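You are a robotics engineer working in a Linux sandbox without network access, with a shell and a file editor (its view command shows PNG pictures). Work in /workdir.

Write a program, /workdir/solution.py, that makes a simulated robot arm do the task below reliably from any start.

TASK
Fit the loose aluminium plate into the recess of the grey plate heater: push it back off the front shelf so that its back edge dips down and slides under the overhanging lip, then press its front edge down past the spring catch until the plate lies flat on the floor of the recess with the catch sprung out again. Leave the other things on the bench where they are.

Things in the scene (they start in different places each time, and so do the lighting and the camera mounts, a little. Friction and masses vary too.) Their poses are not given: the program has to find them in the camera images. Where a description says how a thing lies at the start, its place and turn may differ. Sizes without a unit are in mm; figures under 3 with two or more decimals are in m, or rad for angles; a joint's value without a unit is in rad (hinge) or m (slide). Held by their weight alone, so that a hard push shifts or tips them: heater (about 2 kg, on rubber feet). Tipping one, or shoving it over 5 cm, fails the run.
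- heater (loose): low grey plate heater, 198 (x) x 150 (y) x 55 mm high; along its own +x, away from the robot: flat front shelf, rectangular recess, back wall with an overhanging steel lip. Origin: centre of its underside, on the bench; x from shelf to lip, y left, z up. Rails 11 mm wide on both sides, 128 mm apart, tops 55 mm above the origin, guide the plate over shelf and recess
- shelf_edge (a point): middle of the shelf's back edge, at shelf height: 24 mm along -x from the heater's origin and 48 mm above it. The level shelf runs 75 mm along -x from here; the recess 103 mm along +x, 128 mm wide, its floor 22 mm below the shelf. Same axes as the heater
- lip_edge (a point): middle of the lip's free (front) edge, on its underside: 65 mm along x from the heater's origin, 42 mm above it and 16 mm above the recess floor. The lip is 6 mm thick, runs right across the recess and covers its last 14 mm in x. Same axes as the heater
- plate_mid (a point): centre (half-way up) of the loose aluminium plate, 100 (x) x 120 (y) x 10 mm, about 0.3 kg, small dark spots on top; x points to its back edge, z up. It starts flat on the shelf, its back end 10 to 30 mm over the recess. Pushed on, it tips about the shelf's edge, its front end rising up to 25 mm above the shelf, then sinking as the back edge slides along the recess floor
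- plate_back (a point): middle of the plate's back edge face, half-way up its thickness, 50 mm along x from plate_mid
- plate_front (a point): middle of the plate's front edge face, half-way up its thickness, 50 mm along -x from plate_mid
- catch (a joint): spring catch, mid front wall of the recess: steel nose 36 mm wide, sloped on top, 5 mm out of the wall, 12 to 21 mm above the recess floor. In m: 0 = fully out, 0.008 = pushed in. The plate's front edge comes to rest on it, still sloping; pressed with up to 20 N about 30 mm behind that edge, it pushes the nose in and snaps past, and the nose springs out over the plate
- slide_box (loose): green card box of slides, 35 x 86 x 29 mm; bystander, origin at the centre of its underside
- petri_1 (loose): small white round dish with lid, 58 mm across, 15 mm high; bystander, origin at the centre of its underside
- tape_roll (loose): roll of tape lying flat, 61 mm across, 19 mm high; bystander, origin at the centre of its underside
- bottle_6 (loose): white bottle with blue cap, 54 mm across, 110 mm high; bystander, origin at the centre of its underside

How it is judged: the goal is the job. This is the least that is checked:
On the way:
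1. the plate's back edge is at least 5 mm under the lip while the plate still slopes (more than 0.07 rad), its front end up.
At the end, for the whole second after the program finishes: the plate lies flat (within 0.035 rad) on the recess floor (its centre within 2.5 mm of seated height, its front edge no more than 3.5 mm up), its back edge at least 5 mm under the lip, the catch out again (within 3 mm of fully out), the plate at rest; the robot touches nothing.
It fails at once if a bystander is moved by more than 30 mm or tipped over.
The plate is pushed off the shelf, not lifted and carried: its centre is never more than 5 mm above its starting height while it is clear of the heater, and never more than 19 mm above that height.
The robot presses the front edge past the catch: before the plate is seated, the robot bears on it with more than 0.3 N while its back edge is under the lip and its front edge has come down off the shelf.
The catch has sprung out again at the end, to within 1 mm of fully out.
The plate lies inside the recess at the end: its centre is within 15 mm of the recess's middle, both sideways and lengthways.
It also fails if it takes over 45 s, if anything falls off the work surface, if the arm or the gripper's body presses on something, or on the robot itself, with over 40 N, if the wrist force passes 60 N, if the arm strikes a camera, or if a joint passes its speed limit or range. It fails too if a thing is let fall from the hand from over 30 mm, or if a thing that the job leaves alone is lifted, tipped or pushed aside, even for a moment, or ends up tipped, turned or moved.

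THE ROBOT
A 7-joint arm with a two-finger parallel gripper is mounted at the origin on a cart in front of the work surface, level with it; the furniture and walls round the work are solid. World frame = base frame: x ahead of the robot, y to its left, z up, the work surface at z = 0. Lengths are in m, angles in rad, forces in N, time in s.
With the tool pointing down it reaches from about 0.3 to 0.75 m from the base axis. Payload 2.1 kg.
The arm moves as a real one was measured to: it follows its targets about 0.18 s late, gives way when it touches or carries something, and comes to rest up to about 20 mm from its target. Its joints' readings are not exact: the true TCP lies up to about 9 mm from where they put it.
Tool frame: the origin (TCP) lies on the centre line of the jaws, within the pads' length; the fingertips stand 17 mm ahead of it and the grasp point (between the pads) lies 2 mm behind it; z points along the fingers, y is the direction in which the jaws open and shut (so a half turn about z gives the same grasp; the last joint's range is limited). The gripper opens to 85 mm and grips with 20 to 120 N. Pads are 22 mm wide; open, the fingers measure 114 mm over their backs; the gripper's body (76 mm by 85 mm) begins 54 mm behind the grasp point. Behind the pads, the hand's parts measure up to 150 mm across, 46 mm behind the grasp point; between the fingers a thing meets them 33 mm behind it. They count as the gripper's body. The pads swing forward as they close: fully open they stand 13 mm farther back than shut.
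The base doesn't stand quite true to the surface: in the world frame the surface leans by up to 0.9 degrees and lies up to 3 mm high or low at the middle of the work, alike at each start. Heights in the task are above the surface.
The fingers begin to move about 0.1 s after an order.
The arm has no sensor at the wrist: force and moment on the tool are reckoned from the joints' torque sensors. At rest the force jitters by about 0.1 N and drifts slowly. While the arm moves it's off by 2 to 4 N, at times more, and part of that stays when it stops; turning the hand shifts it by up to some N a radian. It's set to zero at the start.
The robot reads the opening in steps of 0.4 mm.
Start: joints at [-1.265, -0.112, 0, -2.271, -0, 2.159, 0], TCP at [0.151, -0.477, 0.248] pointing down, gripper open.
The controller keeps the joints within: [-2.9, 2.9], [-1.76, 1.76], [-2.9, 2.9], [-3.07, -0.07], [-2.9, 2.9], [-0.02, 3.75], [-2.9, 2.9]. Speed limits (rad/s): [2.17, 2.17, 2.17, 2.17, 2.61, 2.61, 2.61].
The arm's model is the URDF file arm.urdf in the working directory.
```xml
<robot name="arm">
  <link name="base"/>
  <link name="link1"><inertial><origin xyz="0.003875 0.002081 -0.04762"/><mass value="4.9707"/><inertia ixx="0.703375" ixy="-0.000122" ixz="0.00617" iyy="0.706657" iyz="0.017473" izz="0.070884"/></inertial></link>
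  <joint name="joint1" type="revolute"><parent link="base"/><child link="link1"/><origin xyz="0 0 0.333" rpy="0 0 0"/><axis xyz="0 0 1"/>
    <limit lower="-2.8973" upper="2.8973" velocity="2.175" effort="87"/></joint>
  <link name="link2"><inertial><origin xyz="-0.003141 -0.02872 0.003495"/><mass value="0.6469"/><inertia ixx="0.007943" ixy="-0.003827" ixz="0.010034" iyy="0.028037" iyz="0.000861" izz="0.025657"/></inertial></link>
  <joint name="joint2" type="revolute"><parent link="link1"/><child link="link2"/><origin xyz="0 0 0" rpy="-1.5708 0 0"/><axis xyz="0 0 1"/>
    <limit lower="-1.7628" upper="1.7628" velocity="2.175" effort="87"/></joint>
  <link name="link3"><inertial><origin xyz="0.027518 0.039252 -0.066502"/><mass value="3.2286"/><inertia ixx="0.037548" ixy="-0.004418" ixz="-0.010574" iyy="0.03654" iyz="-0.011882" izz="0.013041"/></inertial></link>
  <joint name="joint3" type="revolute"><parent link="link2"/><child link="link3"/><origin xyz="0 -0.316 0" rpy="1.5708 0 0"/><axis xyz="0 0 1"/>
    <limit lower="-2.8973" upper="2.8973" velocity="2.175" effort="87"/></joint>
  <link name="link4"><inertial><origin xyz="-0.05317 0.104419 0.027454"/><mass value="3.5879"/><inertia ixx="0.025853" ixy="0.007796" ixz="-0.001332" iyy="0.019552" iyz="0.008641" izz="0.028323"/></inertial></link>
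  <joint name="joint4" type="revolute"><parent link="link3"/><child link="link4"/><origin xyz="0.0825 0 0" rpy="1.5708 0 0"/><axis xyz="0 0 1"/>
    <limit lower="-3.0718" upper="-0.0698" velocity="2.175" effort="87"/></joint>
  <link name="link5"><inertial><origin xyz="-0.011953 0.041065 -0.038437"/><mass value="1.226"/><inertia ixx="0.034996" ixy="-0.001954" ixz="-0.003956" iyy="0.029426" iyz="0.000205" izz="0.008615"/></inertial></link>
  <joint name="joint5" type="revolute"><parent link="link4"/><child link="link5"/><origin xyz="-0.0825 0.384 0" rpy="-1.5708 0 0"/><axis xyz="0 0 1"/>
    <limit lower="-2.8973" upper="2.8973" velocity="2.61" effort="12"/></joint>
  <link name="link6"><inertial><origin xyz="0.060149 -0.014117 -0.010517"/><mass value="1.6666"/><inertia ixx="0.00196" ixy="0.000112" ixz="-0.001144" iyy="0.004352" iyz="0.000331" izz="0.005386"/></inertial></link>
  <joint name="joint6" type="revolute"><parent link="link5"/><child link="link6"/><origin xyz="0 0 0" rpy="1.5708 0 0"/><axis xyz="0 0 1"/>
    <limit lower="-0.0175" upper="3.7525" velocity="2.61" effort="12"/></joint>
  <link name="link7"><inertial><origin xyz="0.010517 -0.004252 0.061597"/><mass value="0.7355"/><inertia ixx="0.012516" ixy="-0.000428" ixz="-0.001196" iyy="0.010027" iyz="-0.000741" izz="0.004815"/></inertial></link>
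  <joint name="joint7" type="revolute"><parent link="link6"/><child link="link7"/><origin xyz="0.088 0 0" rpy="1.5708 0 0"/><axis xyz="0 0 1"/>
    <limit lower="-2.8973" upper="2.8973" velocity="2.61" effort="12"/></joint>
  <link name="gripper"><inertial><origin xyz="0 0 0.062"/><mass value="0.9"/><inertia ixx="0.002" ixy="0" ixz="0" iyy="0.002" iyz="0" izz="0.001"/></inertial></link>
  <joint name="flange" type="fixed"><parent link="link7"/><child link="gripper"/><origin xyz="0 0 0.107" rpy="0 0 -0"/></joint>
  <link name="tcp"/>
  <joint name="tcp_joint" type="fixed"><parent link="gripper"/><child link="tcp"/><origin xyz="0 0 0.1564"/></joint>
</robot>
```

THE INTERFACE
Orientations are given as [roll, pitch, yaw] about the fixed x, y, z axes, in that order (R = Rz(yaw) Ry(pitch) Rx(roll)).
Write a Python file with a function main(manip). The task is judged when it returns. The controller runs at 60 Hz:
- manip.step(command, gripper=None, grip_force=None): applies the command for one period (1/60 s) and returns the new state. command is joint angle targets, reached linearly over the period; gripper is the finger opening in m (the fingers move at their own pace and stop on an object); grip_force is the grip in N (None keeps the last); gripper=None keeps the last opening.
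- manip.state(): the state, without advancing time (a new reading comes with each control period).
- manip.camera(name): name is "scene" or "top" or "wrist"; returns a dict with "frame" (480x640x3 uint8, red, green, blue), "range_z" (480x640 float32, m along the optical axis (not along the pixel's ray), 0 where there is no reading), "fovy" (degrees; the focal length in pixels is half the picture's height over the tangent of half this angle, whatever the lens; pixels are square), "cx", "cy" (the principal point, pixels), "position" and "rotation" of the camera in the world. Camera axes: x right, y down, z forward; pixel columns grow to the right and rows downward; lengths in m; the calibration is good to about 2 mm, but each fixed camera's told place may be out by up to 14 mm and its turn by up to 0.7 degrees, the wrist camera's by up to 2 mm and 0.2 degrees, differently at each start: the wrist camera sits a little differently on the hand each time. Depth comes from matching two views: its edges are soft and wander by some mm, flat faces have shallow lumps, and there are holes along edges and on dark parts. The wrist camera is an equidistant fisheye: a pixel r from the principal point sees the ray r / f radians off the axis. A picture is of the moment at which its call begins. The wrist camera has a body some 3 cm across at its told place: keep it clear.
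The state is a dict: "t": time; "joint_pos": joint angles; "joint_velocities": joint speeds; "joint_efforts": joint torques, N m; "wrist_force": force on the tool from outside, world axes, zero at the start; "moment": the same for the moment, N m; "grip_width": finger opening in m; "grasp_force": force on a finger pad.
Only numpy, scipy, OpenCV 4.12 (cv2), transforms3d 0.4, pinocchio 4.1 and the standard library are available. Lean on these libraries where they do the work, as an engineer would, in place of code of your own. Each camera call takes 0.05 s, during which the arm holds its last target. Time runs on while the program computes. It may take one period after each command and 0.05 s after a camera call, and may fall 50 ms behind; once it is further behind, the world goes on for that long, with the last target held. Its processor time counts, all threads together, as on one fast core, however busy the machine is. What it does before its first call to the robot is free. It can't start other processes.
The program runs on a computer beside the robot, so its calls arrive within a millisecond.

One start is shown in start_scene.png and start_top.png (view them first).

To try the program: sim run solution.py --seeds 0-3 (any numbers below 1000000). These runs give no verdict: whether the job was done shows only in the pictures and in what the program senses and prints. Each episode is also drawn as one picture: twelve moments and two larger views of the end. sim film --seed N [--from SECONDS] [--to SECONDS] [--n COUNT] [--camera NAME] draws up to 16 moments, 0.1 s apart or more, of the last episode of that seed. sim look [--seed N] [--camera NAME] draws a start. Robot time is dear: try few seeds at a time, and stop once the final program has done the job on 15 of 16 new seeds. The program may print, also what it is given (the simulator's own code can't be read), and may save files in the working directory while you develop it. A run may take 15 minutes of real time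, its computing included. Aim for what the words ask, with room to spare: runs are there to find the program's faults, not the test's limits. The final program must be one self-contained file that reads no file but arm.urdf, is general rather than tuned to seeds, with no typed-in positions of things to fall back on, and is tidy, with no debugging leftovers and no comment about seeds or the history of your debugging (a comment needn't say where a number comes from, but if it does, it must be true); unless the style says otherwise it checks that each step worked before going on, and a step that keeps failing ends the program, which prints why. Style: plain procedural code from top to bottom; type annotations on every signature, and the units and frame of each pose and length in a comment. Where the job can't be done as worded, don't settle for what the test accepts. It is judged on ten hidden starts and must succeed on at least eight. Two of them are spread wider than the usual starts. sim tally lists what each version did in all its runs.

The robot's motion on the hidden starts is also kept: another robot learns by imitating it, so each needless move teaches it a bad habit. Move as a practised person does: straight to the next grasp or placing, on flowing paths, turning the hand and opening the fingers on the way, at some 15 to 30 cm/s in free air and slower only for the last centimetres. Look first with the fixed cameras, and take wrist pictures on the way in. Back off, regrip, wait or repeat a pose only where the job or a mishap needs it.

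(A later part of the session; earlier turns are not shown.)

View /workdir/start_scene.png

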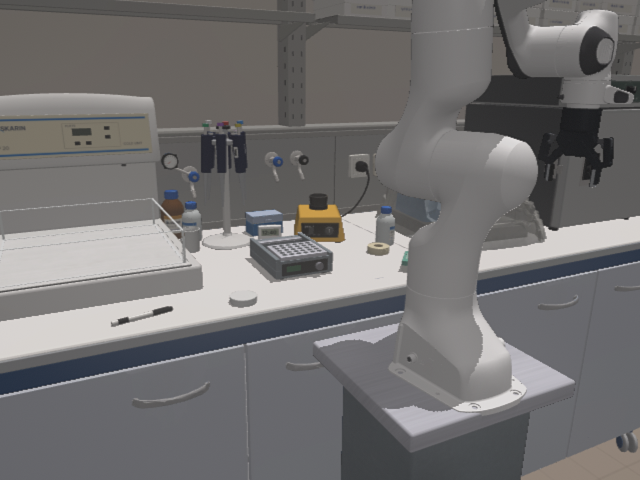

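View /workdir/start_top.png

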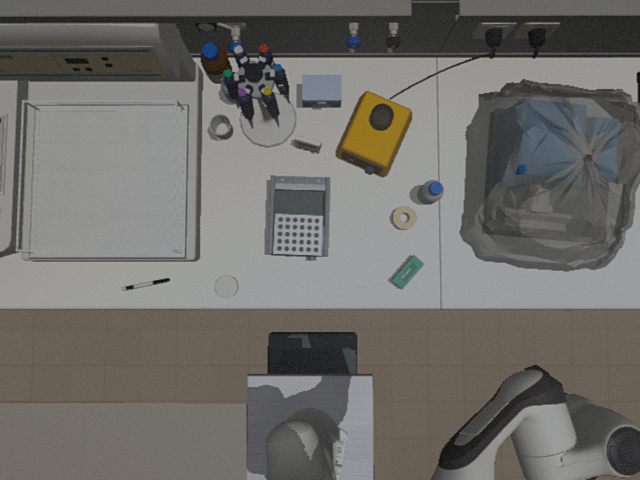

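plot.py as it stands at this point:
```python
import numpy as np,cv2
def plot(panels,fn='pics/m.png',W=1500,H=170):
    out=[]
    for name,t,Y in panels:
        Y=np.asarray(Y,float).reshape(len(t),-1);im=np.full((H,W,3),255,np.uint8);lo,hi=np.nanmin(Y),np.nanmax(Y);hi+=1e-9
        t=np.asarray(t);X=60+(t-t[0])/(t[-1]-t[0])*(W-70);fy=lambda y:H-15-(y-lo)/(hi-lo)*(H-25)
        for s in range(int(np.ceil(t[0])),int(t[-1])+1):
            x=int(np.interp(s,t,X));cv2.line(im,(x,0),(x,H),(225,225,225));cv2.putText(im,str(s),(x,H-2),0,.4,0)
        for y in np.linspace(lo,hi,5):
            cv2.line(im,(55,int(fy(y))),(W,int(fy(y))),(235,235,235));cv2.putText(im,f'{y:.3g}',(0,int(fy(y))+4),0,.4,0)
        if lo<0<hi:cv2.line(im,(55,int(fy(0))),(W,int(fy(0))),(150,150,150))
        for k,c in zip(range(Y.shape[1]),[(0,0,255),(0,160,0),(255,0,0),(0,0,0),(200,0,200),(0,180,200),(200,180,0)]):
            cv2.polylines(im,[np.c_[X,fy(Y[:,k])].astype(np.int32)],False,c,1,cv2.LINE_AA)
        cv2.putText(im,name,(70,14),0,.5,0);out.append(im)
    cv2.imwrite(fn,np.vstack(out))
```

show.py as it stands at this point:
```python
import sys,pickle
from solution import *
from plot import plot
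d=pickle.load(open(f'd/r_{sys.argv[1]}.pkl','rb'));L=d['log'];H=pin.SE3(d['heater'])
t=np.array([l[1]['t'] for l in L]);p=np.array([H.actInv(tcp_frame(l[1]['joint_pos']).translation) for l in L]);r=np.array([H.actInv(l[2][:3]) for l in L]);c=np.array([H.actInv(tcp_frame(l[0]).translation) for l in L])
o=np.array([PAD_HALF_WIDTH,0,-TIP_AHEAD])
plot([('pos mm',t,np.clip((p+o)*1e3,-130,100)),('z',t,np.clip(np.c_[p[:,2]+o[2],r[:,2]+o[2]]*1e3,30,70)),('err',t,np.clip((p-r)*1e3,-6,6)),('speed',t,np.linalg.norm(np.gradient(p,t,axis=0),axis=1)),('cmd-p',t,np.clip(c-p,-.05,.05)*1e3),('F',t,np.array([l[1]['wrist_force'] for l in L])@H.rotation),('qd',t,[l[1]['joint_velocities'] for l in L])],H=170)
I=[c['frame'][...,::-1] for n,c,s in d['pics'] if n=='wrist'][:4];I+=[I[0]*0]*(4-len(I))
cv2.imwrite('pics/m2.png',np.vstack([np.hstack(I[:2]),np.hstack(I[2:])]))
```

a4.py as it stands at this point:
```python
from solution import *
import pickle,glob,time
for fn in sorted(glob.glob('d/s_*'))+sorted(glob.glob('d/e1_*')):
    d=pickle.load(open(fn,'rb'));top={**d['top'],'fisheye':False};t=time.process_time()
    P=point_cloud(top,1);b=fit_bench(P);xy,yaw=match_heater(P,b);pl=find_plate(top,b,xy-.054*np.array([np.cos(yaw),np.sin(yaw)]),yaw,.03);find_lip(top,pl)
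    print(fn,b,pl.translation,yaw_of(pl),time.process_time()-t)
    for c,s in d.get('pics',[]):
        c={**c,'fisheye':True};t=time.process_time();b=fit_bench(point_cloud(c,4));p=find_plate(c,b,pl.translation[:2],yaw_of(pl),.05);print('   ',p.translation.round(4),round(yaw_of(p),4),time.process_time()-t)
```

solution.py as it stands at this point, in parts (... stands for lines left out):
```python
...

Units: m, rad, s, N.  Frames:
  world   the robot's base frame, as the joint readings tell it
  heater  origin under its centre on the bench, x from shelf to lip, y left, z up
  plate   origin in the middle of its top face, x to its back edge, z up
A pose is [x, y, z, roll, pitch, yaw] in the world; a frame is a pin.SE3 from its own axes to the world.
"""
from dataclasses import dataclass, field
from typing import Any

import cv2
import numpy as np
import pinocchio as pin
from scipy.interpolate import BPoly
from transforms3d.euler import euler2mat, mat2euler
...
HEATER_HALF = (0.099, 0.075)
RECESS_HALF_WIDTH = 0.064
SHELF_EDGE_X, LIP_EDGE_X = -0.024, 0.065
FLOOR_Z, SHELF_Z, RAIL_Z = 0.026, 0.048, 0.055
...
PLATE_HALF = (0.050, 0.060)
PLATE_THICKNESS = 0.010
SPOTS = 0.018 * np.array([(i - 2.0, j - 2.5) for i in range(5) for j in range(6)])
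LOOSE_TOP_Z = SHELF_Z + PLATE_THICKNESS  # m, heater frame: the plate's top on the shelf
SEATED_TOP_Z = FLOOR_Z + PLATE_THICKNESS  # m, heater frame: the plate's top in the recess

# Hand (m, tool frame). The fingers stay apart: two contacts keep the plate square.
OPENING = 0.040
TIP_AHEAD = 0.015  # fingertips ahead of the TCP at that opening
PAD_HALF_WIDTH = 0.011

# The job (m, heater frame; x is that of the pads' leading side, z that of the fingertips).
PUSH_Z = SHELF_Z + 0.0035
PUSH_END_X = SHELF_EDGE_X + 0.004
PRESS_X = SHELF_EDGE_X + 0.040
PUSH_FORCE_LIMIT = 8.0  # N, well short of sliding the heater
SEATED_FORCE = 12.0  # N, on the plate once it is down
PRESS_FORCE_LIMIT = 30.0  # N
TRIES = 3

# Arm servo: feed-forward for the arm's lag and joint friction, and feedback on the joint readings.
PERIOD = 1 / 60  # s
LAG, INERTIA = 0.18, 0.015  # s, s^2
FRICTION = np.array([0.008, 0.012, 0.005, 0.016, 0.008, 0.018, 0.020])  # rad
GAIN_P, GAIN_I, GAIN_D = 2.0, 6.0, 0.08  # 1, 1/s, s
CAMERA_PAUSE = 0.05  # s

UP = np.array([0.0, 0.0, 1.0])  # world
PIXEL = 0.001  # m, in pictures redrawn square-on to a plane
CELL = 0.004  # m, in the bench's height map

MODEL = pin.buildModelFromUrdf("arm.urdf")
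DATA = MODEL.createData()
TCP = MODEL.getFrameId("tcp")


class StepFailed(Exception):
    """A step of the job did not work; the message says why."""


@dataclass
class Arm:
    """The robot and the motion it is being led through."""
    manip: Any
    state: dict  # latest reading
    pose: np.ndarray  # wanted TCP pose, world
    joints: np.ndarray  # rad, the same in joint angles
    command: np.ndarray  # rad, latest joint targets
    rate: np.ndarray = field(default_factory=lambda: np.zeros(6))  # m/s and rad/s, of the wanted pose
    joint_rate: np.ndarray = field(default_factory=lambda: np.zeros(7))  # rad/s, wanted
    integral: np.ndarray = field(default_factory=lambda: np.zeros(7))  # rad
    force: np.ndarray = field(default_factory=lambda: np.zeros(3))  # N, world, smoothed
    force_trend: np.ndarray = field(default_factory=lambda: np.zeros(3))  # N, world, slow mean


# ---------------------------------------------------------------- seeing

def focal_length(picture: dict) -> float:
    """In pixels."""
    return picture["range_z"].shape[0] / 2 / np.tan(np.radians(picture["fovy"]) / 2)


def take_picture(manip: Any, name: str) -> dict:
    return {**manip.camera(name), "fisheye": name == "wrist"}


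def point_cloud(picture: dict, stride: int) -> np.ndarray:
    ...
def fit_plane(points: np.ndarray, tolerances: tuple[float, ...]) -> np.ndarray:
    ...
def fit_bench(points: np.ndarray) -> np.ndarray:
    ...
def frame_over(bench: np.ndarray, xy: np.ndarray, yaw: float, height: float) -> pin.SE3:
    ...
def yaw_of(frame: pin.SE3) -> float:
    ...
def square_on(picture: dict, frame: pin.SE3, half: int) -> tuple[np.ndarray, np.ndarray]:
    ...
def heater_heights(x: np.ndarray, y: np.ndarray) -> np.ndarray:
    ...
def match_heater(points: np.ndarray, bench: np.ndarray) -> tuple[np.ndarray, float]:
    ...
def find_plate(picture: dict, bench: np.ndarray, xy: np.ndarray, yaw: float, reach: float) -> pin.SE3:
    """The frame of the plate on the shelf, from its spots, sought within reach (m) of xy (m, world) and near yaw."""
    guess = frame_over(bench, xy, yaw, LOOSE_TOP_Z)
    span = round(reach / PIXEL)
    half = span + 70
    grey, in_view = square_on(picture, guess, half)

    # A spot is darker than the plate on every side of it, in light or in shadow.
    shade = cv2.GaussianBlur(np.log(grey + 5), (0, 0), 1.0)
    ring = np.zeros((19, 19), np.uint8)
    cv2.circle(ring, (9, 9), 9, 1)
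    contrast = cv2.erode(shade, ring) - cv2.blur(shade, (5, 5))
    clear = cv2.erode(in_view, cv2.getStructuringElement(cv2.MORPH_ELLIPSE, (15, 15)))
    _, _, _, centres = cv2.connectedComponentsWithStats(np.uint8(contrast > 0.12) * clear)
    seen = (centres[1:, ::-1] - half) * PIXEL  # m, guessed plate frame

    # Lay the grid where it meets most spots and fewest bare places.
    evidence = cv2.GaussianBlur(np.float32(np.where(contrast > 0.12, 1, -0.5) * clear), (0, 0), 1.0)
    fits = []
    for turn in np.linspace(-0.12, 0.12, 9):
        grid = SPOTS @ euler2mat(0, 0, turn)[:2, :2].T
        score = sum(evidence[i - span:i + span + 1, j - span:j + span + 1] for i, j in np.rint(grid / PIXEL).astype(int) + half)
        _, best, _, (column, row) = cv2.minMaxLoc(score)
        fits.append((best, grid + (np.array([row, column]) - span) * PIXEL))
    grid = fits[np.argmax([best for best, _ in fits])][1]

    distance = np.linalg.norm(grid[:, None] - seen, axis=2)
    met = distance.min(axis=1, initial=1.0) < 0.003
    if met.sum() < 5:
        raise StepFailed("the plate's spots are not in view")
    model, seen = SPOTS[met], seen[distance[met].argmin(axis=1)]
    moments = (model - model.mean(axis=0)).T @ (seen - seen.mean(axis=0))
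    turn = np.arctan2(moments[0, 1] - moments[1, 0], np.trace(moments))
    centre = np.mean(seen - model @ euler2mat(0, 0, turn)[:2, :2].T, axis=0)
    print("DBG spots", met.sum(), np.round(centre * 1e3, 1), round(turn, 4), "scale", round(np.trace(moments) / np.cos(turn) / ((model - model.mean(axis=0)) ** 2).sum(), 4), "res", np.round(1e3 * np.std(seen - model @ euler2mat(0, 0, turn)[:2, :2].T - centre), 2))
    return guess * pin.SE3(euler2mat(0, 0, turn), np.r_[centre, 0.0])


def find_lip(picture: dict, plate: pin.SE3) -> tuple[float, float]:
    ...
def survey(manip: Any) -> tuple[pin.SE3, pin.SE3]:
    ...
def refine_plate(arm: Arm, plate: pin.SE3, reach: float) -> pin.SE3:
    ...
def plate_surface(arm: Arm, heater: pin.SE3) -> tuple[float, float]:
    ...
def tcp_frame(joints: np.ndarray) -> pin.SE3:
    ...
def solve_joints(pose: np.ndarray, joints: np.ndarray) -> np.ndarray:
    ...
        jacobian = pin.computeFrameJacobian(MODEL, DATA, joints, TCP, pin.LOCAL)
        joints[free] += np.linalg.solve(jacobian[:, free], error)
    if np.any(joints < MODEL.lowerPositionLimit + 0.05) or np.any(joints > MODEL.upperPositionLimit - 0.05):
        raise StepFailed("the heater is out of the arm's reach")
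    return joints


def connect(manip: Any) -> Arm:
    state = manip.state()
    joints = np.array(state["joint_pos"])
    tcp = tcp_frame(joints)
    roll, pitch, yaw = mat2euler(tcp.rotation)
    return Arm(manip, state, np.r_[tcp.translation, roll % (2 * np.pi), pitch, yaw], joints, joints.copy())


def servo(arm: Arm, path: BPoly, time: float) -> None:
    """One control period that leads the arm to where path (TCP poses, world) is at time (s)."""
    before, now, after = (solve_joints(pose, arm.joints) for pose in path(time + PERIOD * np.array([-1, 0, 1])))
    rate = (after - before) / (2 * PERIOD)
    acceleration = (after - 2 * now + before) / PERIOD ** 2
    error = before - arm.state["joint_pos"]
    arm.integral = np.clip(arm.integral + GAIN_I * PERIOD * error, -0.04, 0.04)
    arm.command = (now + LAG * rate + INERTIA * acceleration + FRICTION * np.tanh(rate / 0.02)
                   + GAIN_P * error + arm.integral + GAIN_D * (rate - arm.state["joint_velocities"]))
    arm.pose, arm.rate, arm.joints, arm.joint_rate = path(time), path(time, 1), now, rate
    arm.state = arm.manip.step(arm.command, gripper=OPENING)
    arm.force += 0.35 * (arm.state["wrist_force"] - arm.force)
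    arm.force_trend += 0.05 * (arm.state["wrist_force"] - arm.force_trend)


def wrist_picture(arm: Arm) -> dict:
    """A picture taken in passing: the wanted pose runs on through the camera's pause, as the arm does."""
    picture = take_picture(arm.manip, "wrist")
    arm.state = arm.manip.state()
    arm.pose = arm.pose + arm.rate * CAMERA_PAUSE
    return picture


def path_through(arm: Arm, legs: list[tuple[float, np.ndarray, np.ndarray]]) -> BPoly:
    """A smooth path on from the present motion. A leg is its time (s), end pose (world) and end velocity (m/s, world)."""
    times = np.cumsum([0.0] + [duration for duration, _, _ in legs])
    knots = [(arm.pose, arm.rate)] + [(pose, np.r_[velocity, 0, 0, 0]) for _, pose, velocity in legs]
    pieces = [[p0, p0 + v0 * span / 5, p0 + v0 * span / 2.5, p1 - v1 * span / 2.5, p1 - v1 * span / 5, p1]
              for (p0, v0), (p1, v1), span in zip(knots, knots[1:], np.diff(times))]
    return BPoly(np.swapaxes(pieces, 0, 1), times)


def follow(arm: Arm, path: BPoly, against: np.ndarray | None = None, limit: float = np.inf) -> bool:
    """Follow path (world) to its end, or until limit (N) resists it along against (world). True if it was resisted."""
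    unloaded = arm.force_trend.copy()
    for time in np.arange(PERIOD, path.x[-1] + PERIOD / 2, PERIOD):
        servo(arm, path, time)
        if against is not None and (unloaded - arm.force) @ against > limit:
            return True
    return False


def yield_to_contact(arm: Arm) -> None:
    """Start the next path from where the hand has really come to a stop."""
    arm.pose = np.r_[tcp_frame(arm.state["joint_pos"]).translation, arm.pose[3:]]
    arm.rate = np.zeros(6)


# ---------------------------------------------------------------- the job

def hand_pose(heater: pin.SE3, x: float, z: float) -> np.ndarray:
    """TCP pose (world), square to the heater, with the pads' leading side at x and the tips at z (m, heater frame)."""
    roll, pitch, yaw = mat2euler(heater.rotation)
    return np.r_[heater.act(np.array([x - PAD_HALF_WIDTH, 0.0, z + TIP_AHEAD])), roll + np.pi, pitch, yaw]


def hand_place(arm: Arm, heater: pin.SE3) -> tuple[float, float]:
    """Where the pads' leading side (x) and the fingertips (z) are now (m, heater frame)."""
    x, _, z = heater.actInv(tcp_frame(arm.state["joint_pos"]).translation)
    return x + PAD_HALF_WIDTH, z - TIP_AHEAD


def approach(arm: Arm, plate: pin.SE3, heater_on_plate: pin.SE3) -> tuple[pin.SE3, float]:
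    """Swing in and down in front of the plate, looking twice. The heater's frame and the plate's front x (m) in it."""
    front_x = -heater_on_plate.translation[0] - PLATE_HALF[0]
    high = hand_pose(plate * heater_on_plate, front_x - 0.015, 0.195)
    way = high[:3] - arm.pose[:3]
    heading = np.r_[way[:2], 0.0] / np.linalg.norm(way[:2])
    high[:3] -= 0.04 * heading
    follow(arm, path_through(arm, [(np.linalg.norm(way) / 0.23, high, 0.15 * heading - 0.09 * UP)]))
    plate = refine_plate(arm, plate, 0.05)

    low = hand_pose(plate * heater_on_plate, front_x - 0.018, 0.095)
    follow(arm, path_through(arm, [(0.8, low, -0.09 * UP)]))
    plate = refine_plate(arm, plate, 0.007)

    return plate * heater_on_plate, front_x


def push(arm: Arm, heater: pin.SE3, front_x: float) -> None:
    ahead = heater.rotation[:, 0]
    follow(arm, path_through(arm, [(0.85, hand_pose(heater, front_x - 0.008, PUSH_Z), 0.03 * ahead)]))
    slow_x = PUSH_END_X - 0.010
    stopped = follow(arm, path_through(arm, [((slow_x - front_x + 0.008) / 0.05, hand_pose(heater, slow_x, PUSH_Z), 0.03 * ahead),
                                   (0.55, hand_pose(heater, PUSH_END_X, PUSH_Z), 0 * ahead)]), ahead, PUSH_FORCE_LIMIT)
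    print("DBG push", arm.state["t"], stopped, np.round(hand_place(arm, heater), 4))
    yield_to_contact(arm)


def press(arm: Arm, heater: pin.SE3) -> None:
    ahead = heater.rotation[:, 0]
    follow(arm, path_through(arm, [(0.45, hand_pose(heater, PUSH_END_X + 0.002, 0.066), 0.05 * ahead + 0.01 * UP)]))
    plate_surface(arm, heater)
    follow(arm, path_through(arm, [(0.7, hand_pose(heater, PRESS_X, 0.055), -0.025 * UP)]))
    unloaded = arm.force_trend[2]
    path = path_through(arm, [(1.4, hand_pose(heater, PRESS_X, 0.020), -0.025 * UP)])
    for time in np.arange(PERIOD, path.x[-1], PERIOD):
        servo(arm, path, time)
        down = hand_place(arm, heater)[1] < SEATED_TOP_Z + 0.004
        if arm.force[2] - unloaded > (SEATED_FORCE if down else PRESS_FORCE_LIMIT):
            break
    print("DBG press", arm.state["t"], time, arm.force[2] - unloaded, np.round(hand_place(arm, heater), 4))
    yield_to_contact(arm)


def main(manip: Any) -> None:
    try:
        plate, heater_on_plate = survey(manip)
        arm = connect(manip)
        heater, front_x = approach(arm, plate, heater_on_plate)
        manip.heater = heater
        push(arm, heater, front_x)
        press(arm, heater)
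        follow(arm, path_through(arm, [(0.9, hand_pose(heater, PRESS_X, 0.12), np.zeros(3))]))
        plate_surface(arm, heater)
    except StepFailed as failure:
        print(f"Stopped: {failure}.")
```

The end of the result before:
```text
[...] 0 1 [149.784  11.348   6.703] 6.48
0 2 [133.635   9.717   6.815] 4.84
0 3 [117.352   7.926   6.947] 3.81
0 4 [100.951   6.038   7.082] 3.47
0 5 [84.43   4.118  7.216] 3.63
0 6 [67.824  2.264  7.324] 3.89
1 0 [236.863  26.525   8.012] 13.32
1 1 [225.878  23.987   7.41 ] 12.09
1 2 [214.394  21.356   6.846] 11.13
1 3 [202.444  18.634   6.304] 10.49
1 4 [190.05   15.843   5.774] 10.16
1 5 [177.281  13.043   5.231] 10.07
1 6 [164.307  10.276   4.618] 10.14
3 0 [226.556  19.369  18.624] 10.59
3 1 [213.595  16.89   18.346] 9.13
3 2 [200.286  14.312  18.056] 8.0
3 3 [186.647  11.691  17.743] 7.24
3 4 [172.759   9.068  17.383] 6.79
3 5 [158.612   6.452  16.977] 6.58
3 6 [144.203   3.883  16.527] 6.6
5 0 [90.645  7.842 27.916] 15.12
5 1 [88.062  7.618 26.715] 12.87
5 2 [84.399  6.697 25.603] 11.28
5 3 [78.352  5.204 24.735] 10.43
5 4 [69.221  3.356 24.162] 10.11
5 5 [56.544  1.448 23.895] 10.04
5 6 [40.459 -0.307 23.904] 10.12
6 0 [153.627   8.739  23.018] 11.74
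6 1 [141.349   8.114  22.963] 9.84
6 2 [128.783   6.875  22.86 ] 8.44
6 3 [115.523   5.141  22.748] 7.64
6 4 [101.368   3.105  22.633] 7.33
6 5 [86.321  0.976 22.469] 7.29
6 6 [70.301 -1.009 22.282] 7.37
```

```bash
cd /workdir; cat > ident.py <<'E'
import os;os.environ['OPENBLAS_NUM_THREADS']='1'
from solution import *
import pickle,glob,sys
from scipy.optimize import least_squares
np.set_printoptions(precision=3,suppress=True,linewidth=170)
G=MODEL.getFrameId('gripper')
def geo(q,v):
    J=pin.computeFrameJacobian(MODEL,DATA,q,G,pin.LOCAL_WORLD_ALIGNED);M=pin.crba(MODEL,DATA,q).copy()
    return M,J[:3].T@J[:3],J[3:].T@J[3:],pin.nonLinearEffects(MODEL,DATA,q,v).copy()-pin.computeGeneralizedGravity(MODEL,DATA,q)
def dg(x): return x[...,None]*np.eye(7)
def stepb(P,q,v,fr,qc,g,n=2):
    M,Jt,Jr,c=g;h=PERIOD/n
    K=dg(P[:,0:7])+P[:,7,None,None]*Jt+P[:,8,None,None]*Jr;D=dg(P[:,9:16])+P[:,16,None,None]*Jt+P[:,17,None,None]*Jr
    Mm=M+dg(P[:,25:32]);Ai=np.linalg.inv(Mm+h/2*D);F=P[:,18:25]*h
    for k in range(n):
        v=v+np.einsum('bij,bj->bi',Ai,h*(np.einsum('bij,bj->bi',K,qc[k]-q-h/2*v)-np.einsum('bij,bj->bi',D,v)-c)+fr)
        for _ in range(2):
          for j in range(7):
            nw=np.clip(fr[:,j]-v[:,j]/Ai[:,j,j],-F[:,j],F[:,j]);v=v+Ai[:,:,j]*(nw-fr[:,j])[:,None];fr[:,j]=nw
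        q=q+h*v
    return q,v,fr
def load(fn,tend=None):
    L=pickle.load(open(fn,'rb'))['log'];t=np.array([l[1]['t'] for l in L]);T=np.arange(t[0],tend or t[-1],PERIOD)
    idx=np.searchsorted(t,T+1e-3)-1;qc=np.array([l[0] for l in L])[idx]
    q,v=(np.array([np.interp(T,t,[l[1][k][j] for l in L]) for j in range(7)]).T for k in('joint_pos','joint_velocities'))
    return qc,q,v,[geo(a,b) for a,b in zip(q,v)]
def cmdat(qc,s):
    s=np.clip(s,0,len(qc)-1.001);i=s.astype(int);w=(s-i)[:,None];return qc[i]*(1-w)+qc[i+1]*w
def sim(P,S):
    qc,Q,V,g=S;q=np.tile(Q[0],(len(P),1));v=0*q;fr=0*q;out=[]
    for i in range(1,len(Q)):
        q,v,fr=stepb(P,q,v,fr,[cmdat(qc,i-1+s-P[:,32]) for s in(.25,.75)],g[i]);out.append(q-Q[i])
    return np.array(out).transpose(1,0,2)
if __name__=="__main__":
    sets=[load(f) for f in glob.glob('d/e1_*')]+[load('d/r_41836.pkl',8.2)]
    x0=np.log(np.r_[40,30,50,25,35,25,10,400,10, 4,6,5,5,3,2,1,20,1, .6,.6,.5,.6,.4,.4,.25, .1,.1,.1,.1,.05,.05,.03, 3.5])
    def R(X): return np.hstack([sim(np.exp(X),S).reshape(len(X),-1) for S in sets]+[(X-x0)*.003])
    def jac(x): r=R(np.vstack([x,x+.01*np.eye(len(x))]));return ((r[1:]-r[0])/.01).T
    r=least_squares(lambda x:R(x[None])[0],x0,jac,max_nfev=25,verbose=1);x=np.exp(r.x);np.save('d/P.npy',x)
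    print('K',x[:9],'\nD',x[9:18],'\nf',x[18:25],'\narm',x[25:32],'delay',x[32])
    for S in sets: print(sim(x[None],S)[0].std(0)*1e3)
E
time python3 ident.py
```

```text
The maximum number of function evaluations is exceeded.
Function evaluations 25, initial cost 6.2098e-01, final cost 1.0549e-01, first-order optimality 1.38e-03.
K [307.78   24.409 137.211  19.418  30.459   9.917   7.778 270.018  11.31 ] 
D [35.074  5.349 75.577  4.674  2.7    0.215  0.812 20.452  1.647] 
f [2.526 0.535 0.746 0.705 0.738 0.348 0.412] 
arm [1.688 0.029 7.84  0.121 0.009 0.021 0.084] delay 3.405186945363253
[1.779 3.111 1.377 2.38  0.021 3.632 0.835]
[0.715 3.153 0.344 2.396 0.02  3.429 0.741]
[2.581 3.822 0.703 2.471 0.696 6.401 1.716]

real	0m22.762s
user	0m22.573s
sys	0m0.126s
```

```bash
cd /workdir; cat > ident2.py <<'E'
from ident import *
from plot import plot
import ident
sets=[load(f) for f in glob.glob('d/e1_*')]+[load('d/r_41836.pkl',8.2)]
GR=[np.array([pin.computeGeneralizedGravity(MODEL,DATA,q).copy() for q in S[1]]) for S in sets]
def sim2(X,S,gr):
    P=np.exp(X[:,:33]);qc,Q,V,g=S;q=np.tile(Q[0],(len(P),1));v=0*q;fr=0*q;out=[]
    for i in range(1,len(Q)):
        M,Jt,Jr,c=g[i];Pi=P.copy();Pi[:,18:25]+=np.abs(X[:,47:54]*.02*gr[i])
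        q,v,fr=stepb(Pi,q,v,fr,[cmdat(qc,i-1+s-P[:,32]) for s in(.25,.75)],(M,Jt,Jr,c+X[:,33:40]*.5+X[:,40:47]*.02*(gr[i]-gr[0])));out.append(q-Q[i])
    return np.array(out).transpose(1,0,2)
x0=np.r_[np.log(np.r_[40,30,50,25,35,25,10,400,15, 4,6,5,5,3,2,1,37,2, 1,1,.8,1,.6,.6,.5, .2,.2,.2,.2,.1,.1,.08, 3.5]),np.zeros(14),np.ones(7)*.1]
w=np.r_[np.ones(18)*.05,np.ones(36)*.01]
def R(X): return np.hstack([sim2(X,S,g).reshape(len(X),-1) for S,g in zip(sets,GR)]+[(X-x0)*w])
def jac(x): r=R(np.vstack([x,x+.01*np.eye(len(x))]));return ((r[1:]-r[0])/.01).T
r=least_squares(lambda x:R(x[None])[0],x0,jac,max_nfev=40,verbose=1);x=np.exp(r.x);np.save('d/X.npy',r.x)
print('K',x[:9],'\nD',x[9:18],'\nf',x[18:25],'\narm',x[25:32],'delay',x[32],'\nbias',r.x[33:40]*.5,r.x[40:47]*.02,r.x[47:]*.02)
E=[sim2(r.x[None],S,g)[0]*1e3 for S,g in zip(sets,GR)]
for e in E:print(e.std(0))
plot([('res',np.arange(len(e))/60,e) for e in E],H=250)
E
time python3 ident2.py
```

```text
`xtol` termination condition is satisfied.
Function evaluations 30, initial cost 1.9017e-01, final cost 2.6508e-03, first-order optimality 2.77e-04.
K [ 38.563  28.509  52.564  27.343  34.001  24.541   9.64  408.084  14.634] 
D [ 4.338  5.689  5.213  5.732  3.056  2.074  0.956 37.426  1.907] 
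f [0.781 1.041 0.685 0.994 0.816 0.551 0.496] 
arm [0.135 0.154 0.163 0.14  0.084 0.076 0.049] delay 4.012811563287469 
bias [-0.258 -1.389  0.07   1.109 -0.017  0.062 -0.041] [ 0.     0.026  0.     0.031 -0.     0.001 -0.   ] [ 0.002 -0.     0.003 -0.001  0.002  0.002  0.002]
[0.428 0.488 0.213 0.533 0.021 0.376 0.16 ]
[0.337 0.536 0.157 0.549 0.02  0.338 0.135]
[0.582 1.015 0.156 1.048 0.162 1.011 0.41 ]

real	0m26.277s
user	0m26.109s
sys	0m0.092s
```

```bash
cd /workdir; cat > edit.py <<'EOF'
s=open('solution.py').read()
a=s.index('# The job (m, heater');b=s.index('# ---------------------------------------------------------------- seeing')
s=s[:a]+'''# The job (m, heater frame; x is that of the pads' leading side, z that of the fingertips).
RUN_UP = 0.020  # the fingers come down this far before the plate
PUSH_Z = SHELF_Z + 0.0035
PUSH_END_X = SHELF_EDGE_X + 0.005
PRESS_X = SHELF_EDGE_X + 0.040
CLEAR_Z = 0.100  # above the plate however it is tipped
PUSH_FORCE_LIMIT = 8.0  # N, well short of sliding the heater
SEATED_FORCE = 8.0  # N, on the plate once it is down
PRESS_FORCE_LIMIT = 28.0  # N
TRIES = 3

# The arm follows its targets late, through springs and dampers at the joints and at the flange.
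PERIOD = 1 / 60  # s
DELAY, CAMERA_PAUSE = 4, 3  # periods
JOINT_STIFFNESS = np.diag([40.0, 30, 50, 25, 35, 25, 10])  # N m/rad
JOINT_DAMPING = np.diag([4.0, 6, 5, 5, 3, 2, 1])  # N m s/rad
FLANGE_STIFFNESS = np.diag([400.0, 400, 400, 15, 15, 15])  # N/m, N m/rad
FLANGE_DAMPING = np.diag([37.0, 37, 37, 2, 2, 2])  # N s/m, N m s/rad
ROTOR_INERTIA = np.diag([0.14, 0.15, 0.16, 0.14, 0.08, 0.08, 0.05])  # kg m^2
FRICTION = np.array([0.75, 1.0, 0.65, 0.95, 0.75, 0.55, 0.47])  # N m
GAIN_P, GAIN_I = 0.6, 3.5  # 1 and 1/s, on the joint readings

UP = np.array([0.0, 0.0, 1.0])  # world
STILL = np.zeros(3)  # m/s
PIXEL = 0.001  # m, in pictures redrawn square-on to a plane
CELL = 0.004  # m, in the bench's height map

MODEL = pin.buildModelFromUrdf("arm.urdf")
DATA = MODEL.createData()
TCP, FLANGE = MODEL.getFrameId("tcp"), MODEL.getFrameId("gripper")


class StepFailed(Exception):
    """A step of the job did not work; the message says why."""


@dataclass
class Arm:
    """The robot and the motion it is being led through."""
    manip: Any
    state: dict  # latest reading
    pose: np.ndarray  # wanted TCP pose, world
    wanted: deque  # rad, wanted joint angles of the last periods; the oldest is due now
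    rate: np.ndarray = field(default_factory=partial(np.zeros, 6))  # m/s and rad/s, of the wanted pose
    integral: np.ndarray = field(default_factory=partial(np.zeros, 7))  # rad
    force: np.ndarray = field(default_factory=partial(np.zeros, 3))  # N, world, smoothed
    force_trend: np.ndarray = field(default_factory=partial(np.zeros, 3))  # N, world, slow mean


'''+s[b:]
s=s.replace("from dataclasses import dataclass, field\n","from collections import deque\nfrom dataclasses import dataclass, field\nfrom functools import partial\n")
a=s.index('def connect(')
s=s[:a]+'''def connect(manip: Any) -> Arm:
    state = manip.state()
    joints = np.array(state["joint_pos"])
    tcp = tcp_frame(joints)
    roll, pitch, yaw = mat2euler(tcp.rotation)
    pose = np.r_[tcp.translation, roll % (2 * np.pi), pitch, yaw]  # world
    return Arm(manip, state, pose, deque([joints] * (DELAY + 1), DELAY + 1))


def spring_stretch(joints: np.ndarray, rate: np.ndarray, acceleration: np.ndarray) -> np.ndarray:
    """How far (rad) the targets must lead the joints (rad) to drive them at this rate and acceleration."""
    jacobian = pin.computeFrameJacobian(MODEL, DATA, joints, FLANGE, pin.LOCAL)
    torque = ((pin.crba(MODEL, DATA, joints) + ROTOR_INERTIA) @ acceleration
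              + (JOINT_DAMPING + jacobian.T @ FLANGE_DAMPING @ jacobian) @ rate
              + FRICTION * np.tanh(rate / 0.012))
    return np.linalg.solve(JOINT_STIFFNESS + jacobian.T @ FLANGE_STIFFNESS @ jacobian, torque)


def servo(arm: Arm, path: BPoly, time: float) -> None:
    """One control period that leads the arm to where path (TCP poses, world) is at time (s)."""
    before, now, after = (solve_joints(pose, arm.wanted[-1]) for pose in path(time + PERIOD * np.array([-1, 0, 1])))
    lead = spring_stretch(now, (after - before) / (2 * PERIOD), (after - 2 * now + before) / PERIOD ** 2)
    error = arm.wanted[0] - arm.state["joint_pos"]
    arm.integral = np.clip(arm.integral + GAIN_I * PERIOD * error, -0.05, 0.05)
    arm.wanted.append(now)
    arm.pose, arm.rate = path(time), path(time, 1)
    arm.state = arm.manip.step(now + lead + GAIN_P * error + arm.integral, gripper=OPENING)
    arm.force += 0.3 * (arm.state["wrist_force"] - arm.force)
    arm.force_trend += 0.05 * (arm.state["wrist_force"] - arm.force_trend)


def wrist_picture(arm: Arm) -> dict:
    """A picture taken in passing: the wanted pose runs on through the camera's pause, as the arm does."""
    picture = take_picture(arm.manip, "wrist")
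    arm.state = arm.manip.state()
    for _ in range(CAMERA_PAUSE):
        arm.pose = arm.pose + arm.rate * PERIOD
        arm.wanted.append(solve_joints(arm.pose, arm.wanted[-1]))
    return picture


def path_through(arm: Arm, *legs: tuple[float, np.ndarray, np.ndarray]) -> BPoly:
    """A smooth path on from the present motion.

    A leg is its time (s), its end pose (world) and its end velocity (m/s, world; rad/s may follow).
    """
    times = np.cumsum([0.0] + [duration for duration, _, _ in legs])
    knots = [(arm.pose, arm.rate)] + [(pose, np.r_[rate, np.zeros(6 - len(rate))]) for _, pose, rate in legs]
    pieces = [[p0, p0 + v0 * span / 5, p0 + v0 * span / 2.5, p1 - v1 * span / 2.5, p1 - v1 * span / 5, p1]
              for (p0, v0), (p1, v1), span in zip(knots, knots[1:], np.diff(times))]
    return BPoly(np.swapaxes(pieces, 0, 1), times)


def ticks(path: BPoly) -> np.ndarray:
    """The times (s) of the control periods along a path."""
    return PERIOD * np.arange(1, round(path.x[-1] / PERIOD) + 1)


def move(arm: Arm, *legs: tuple[float, np.ndarray, np.ndarray]) -> None:
    """Move through free air; legs as for path_through."""
    path = path_through(arm, *legs)
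    for time in ticks(path):
        servo(arm, path, time)


def ease_off(arm: Arm) -> None:
    """Stop bearing on a thing: the wanted pose becomes the one in which the hand has been stopped."""
    arm.pose = np.r_[tcp_frame(arm.state["joint_pos"]).translation, arm.pose[3:]]
    arm.wanted.extend([solve_joints(arm.pose, arm.wanted[-1])] * (DELAY + 1))
    arm.rate, arm.integral = np.zeros(6), np.zeros(7)


# ---------------------------------------------------------------- the job

def hand_pose(heater: pin.SE3, x: float, z: float) -> np.ndarray:
    """TCP pose (world), square to the heater, with the pads' leading side at x and the tips at z (m, heater frame)."""
    roll, pitch, yaw = mat2euler(heater.rotation)
    return np.r_[heater.act(np.array([x - PAD_HALF_WIDTH, 0.0, z + TIP_AHEAD])), roll + np.pi, pitch, yaw]


def hand_place(arm: Arm, heater: pin.SE3) -> tuple[float, float]:
    """Where the pads' leading side (x) and the fingertips (z) are now (m, heater frame)."""
    x, _, z = heater.actInv(tcp_frame(arm.state["joint_pos"]).translation)
    return x + PAD_HALF_WIDTH, z - TIP_AHEAD


def approach(arm: Arm, plate: pin.SE3, heater_on_plate: pin.SE3, start_x: float) -> pin.SE3:
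    """Swing in and down over start_x (m, heater frame), looking twice on the way. Gives the heater's frame."""
    speed, run_up_time, look_distance = 0.27, 0.7, 0.13  # m/s, s, m
    way = hand_pose(plate * heater_on_plate, start_x, 0.20) - arm.pose
    length = np.linalg.norm(way[:3])
    # The hand is only part-way through its turn at the first look, so the fingers do not hide the plate.
    way *= np.r_[np.full(5, 1 - look_distance / length), 0.6]
    cruise_time = (length - look_distance) / speed
    rate = way / cruise_time
    move(arm, (run_up_time, arm.pose + rate * run_up_time / 2, rate),
         (cruise_time - run_up_time / 2, arm.pose + way, np.r_[0.85 * rate[:3] - 0.04 * UP, rate[3:]]))
    plate = refine_plate(arm, plate, 0.05)

    move(arm, (0.95, hand_pose(plate * heater_on_plate, start_x, 0.115), -0.12 * UP))
    # The few spots seen from close by fix the plate's place better, but not its turn.
    near = refine_plate(arm, plate, 0.007)
    turn_back = euler2mat(0, 0, yaw_of(plate) - yaw_of(near))
    return pin.SE3(near.rotation @ turn_back, near.translation) * heater_on_plate


def push(arm: Arm, heater: pin.SE3, start_x: float, z: float) -> bool:
    """Come down at start_x and push to the shelf's edge with the tips at z (m, heater frame). False if blocked."""
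    ahead = heater.rotation[:, 0]
    level_x, slow_x = start_x + 0.010, PUSH_END_X - 0.012  # m, heater frame
    move(arm, (0.9, hand_pose(heater, level_x, z), 0.035 * ahead))
    path = path_through(arm, ((slow_x - level_x) / 0.05, hand_pose(heater, slow_x, z), 0.04 * ahead),
                        (0.4, hand_pose(heater, PUSH_END_X, z), 0.02 * ahead))
    unloaded = arm.force_trend.copy()
    for time in ticks(path):
        servo(arm, path, time)
        if (unloaded - arm.force) @ ahead > PUSH_FORCE_LIMIT:
            ease_off(arm)
            print("DBG blocked", hand_place(arm, heater))
            return hand_place(arm, heater)[0] > SHELF_EDGE_X - 0.002  # there, it is the back wall that resists
    return True


def push_under_lip(arm: Arm, heater: pin.SE3, start_x: float) -> None:
    """Push until the plate slopes under the lip with its front edge on the catch; start_x in m, heater frame."""
    z = PUSH_Z
    for tries_left in reversed(range(TRIES)):
        if push(arm, heater, start_x, z):
            move(arm, (0.4, hand_pose(heater, PUSH_END_X + 0.013, z + 0.009), 0.05 * heater.rotation[:, 0]))
            height, slope = plate_surface(arm, heater)
            if SEATED_TOP_Z - 0.003 < height < 0.051 and -0.035 < slope < 0.20:
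                return
            trouble = "the plate's front edge did not come down off the shelf"
            z -= 0.002
        else:
            trouble = "the push was blocked before the shelf's edge"
            if hand_place(arm, heater)[0] < -HEATER_HALF[0] + 0.004:  # the tips met the heater's front
                z += 0.003
        move(arm, (0.7, hand_pose(heater, hand_place(arm, heater)[0] - 0.010, CLEAR_Z), STILL))
        if tries_left:
            move(arm, (0.8, hand_pose(heater, start_x, CLEAR_Z), -0.05 * UP))
    raise StepFailed(trouble)


def press(arm: Arm, heater: pin.SE3) -> None:
    """Bear down just behind the plate's front edge until it is on the floor, or resists too much."""
    speed, top_z, bottom_z = 0.03, 0.052, 0.010  # m/s; m, heater frame (bottom_z only loads the arm's springs)
    drop = max(hand_place(arm, heater)[1] - top_z, 0.0)
    move(arm, (0.5 + drop / 0.1, hand_pose(heater, PRESS_X, top_z), -speed * UP))
    path = path_through(arm, ((top_z - bottom_z) / speed, hand_pose(heater, PRESS_X, bottom_z), -speed * UP))
    unloaded = arm.force_trend[2]
    loaded_periods = 0
    for time in ticks(path):
        servo(arm, path, time)
        load = arm.force[2] - unloaded
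        down = hand_place(arm, heater)[1] < SEATED_TOP_Z + 0.004
        loaded_periods = loaded_periods + 1 if down and load > SEATED_FORCE else 0
        if loaded_periods >= 4 or load > PRESS_FORCE_LIMIT:
            break
    print("DBG press", round(arm.state["t"], 2), round(load, 1), np.round(hand_place(arm, heater), 4))
    ease_off(arm)


def press_past_catch(arm: Arm, heater: pin.SE3) -> None:
    """Press, lift the hand clear and see that the plate lies flat on the floor."""
    for _ in range(TRIES):
        press(arm, heater)
        move(arm, (0.7, hand_pose(heater, PRESS_X, CLEAR_Z), STILL))
        height, slope = plate_surface(arm, heater)
        if abs(height - SEATED_TOP_Z) < 0.0025 and abs(slope) < 0.03:
            return
    raise StepFailed("the plate did not go down past the catch")


def main(manip: Any) -> None:
    cv2.setNumThreads(1)
    try:
        plate, heater_on_plate = survey(manip)
        start_x = -heater_on_plate.translation[0] - PLATE_HALF[0] - RUN_UP  # m, heater frame
        arm = connect(manip)
        heater = approach(arm, plate, heater_on_plate, start_x)
        push_under_lip(arm, heater, start_x)
        press_past_catch(arm, heater)
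        print("The plate is seated.")
    except StepFailed as failure:
        print(f"Stopped: {failure}.")
'''
s=s.replace('''    _, _, _, centres = cv2.connectedComponentsWithStats(np.uint8(contrast > 0.12) * clear)
    seen = (centres[1:, ::-1] - half) * PIXEL  # m, guessed plate frame
''','''    centres = cv2.connectedComponentsWithStats(np.uint8(contrast > 0.12))[3][1:, ::-1]
    seen = (centres[clear[tuple(np.rint(centres).astype(int).T)] > 0] - half) * PIXEL  # m, guessed plate frame
''').replace("met.sum() < 5","met.sum() < 4")
open('solution.py','w').write(s)
EOF
python3 edit.py
cat > off.py <<'E'
from ident import *
import solution as S, plot
X=np.load('d/X.npy');P=np.exp(X[None,:33]);P[:,18:25]*=float(sys.argv[1])
if len(sys.argv)>2:S.GAIN_P,S.GAIN_I=map(float,sys.argv[2:4])
class Fake:
    def __init__(s):
        s.q=np.array([[-1.265,-.1106,0,-2.2726,0,2.159,0]]);s.v=0*s.q;s.fr=0*s.q;s.c=[s.q[0].copy()]*8;s.t=0;s.log=[];s.g0=pin.computeGeneralizedGravity(MODEL,DATA,s.q[0]).copy();s.arm=None
    def state(s):return dict(t=s.t,joint_pos=s.q[0].copy(),joint_velocities=s.v[0].copy(),wrist_force=np.zeros(3))
    def step(s,c,gripper=None):
        s.c.append(c);M,Jt,Jr,cc=geo(s.q[0],s.v[0]);cc=cc+X[33:40]*.5+X[40:47]*.02*(pin.computeGeneralizedGravity(MODEL,DATA,s.q[0])-s.g0)
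        s.q,s.v,s.fr=stepb(P,s.q,s.v,s.fr,[s.c[-6]*(1-w)+s.c[-5]*w for w in(.25,.75)],(M,Jt,Jr,cc));s.t+=PERIOD
        if gripper:s.log.append((c,s.state(),tcp_frame(s.arm.wanted[0]).translation))
        return s.state()
    def camera(s,n):
        for _ in range(3):s.step(s.c[-1])
        return {}
b=np.array([.022,-.016,-.01]);true=frame_over(b,np.array([.529,.081]),.37,.058);hop=pin.SE3(np.eye(3),np.array([.057,0,-.058]))
S.survey=lambda m:(frame_over(b*0,np.array([.5085,.099]),.36,.058),hop)
S.refine_plate=lambda arm,*a:(S.wrist_picture(arm),true)[1]
r=iter([(.048,.15),(.036,0)]);S.plate_surface=lambda arm,h:(S.wrist_picture(arm),next(r))[1]
c0=S.connect
def con(m):m.arm=c0(m);return m.arm
S.connect=con
f=Fake();S.main(f);pickle.dump(dict(log=f.log,pics=[],heater=(true*hop).homogeneous),open('d/r_off.pkl','wb'))
E
sed -i 's/s.arm.pose.copy()/tcp_frame(s.arm.wanted[0]).translation/' devtail.txt
sed -i 's/^I=\[c/if not d["pics"]: sys.exit()\nI=[c/' show.py
python3 off.py 1; python3 show.py off; python3 a4.py | grep -v lip | tail -24
```

View /workdir/pics/m.png

```text
DBG press 8.65 0.0 [0.016 0.012]
The plate is seated.
DBG spots 30 [-4.1 -2.7] -0.001 scale 0.9953 res 0.21
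d/e1_0.562_0.122.pkl [-0.00104541 -0.00017181  0.00110078] [0.50854688 0.09898637 0.05855213] 0.3589681875210549 0.4977058539999999
DBG spots 19 [ 13.  -24.3] 0.0142 scale 1.0 res 0.2
    [0.5292 0.0808 0.0605] 0.3731 0.009607166999999972
DBG spots 7 [11.2 -3.3] 0.026 scale 1.0068 res 0.68
    [0.5202 0.0998 0.0601] 0.385 0.00932592500000018
DBG spots 23 [ 12.  -23.6] 0.0134 scale 0.9996 res 0.29
    [0.5281 0.0811 0.0592] 0.3724 0.009116805999999755
DBG spots 25 [ 12.1 -23.7] 0.0137 scale 1.0031 res 0.36
    [0.5282 0.081  0.0591] 0.3726 0.009046468000000196
DBG spots 30 [ 12.1 -26.1] 0.0156 scale 1.0081 res 0.54
    [0.529  0.0788 0.0576] 0.3746 0.008680098000000136
DBG spots 30 [-1.7 -0.4] -0.0238 scale 0.9999 res 0.13
d/e1_0.574_0.038.pkl [ 0.00655869 -0.0054393   0.00501524] [0.51978889 0.05087381 0.06614765] -0.2638335492845542 0.5004338070000003
DBG spots 21 [ 2.7 -4. ] 0.0163 scale 1.0033 res 0.4
    [0.5213 0.0463 0.0591] -0.2475 0.008474115000000282
DBG spots 10 [  1.1 -20.5] 0.0203 scale 0.9921 res 0.5
    [0.5155 0.0308 0.0593] -0.2436 0.008600197999999892
DBG spots 24 [ 0.9 -5. ] 0.0129 scale 1.0023 res 0.38
    [0.5194 0.0458 0.0577] -0.2509 0.008513127999999703
DBG spots 27 [ 1.2 -5. ] 0.0144 scale 1.0051 res 0.22
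    [0.5196 0.0457 0.0576] -0.2495 0.008331905000000361
DBG spots 30 [ 1.6 -7.6] 0.0086 scale 1.0016 res 0.37
    [0.5193 0.0431 0.0556] -0.2553 0.008668786000000317
```

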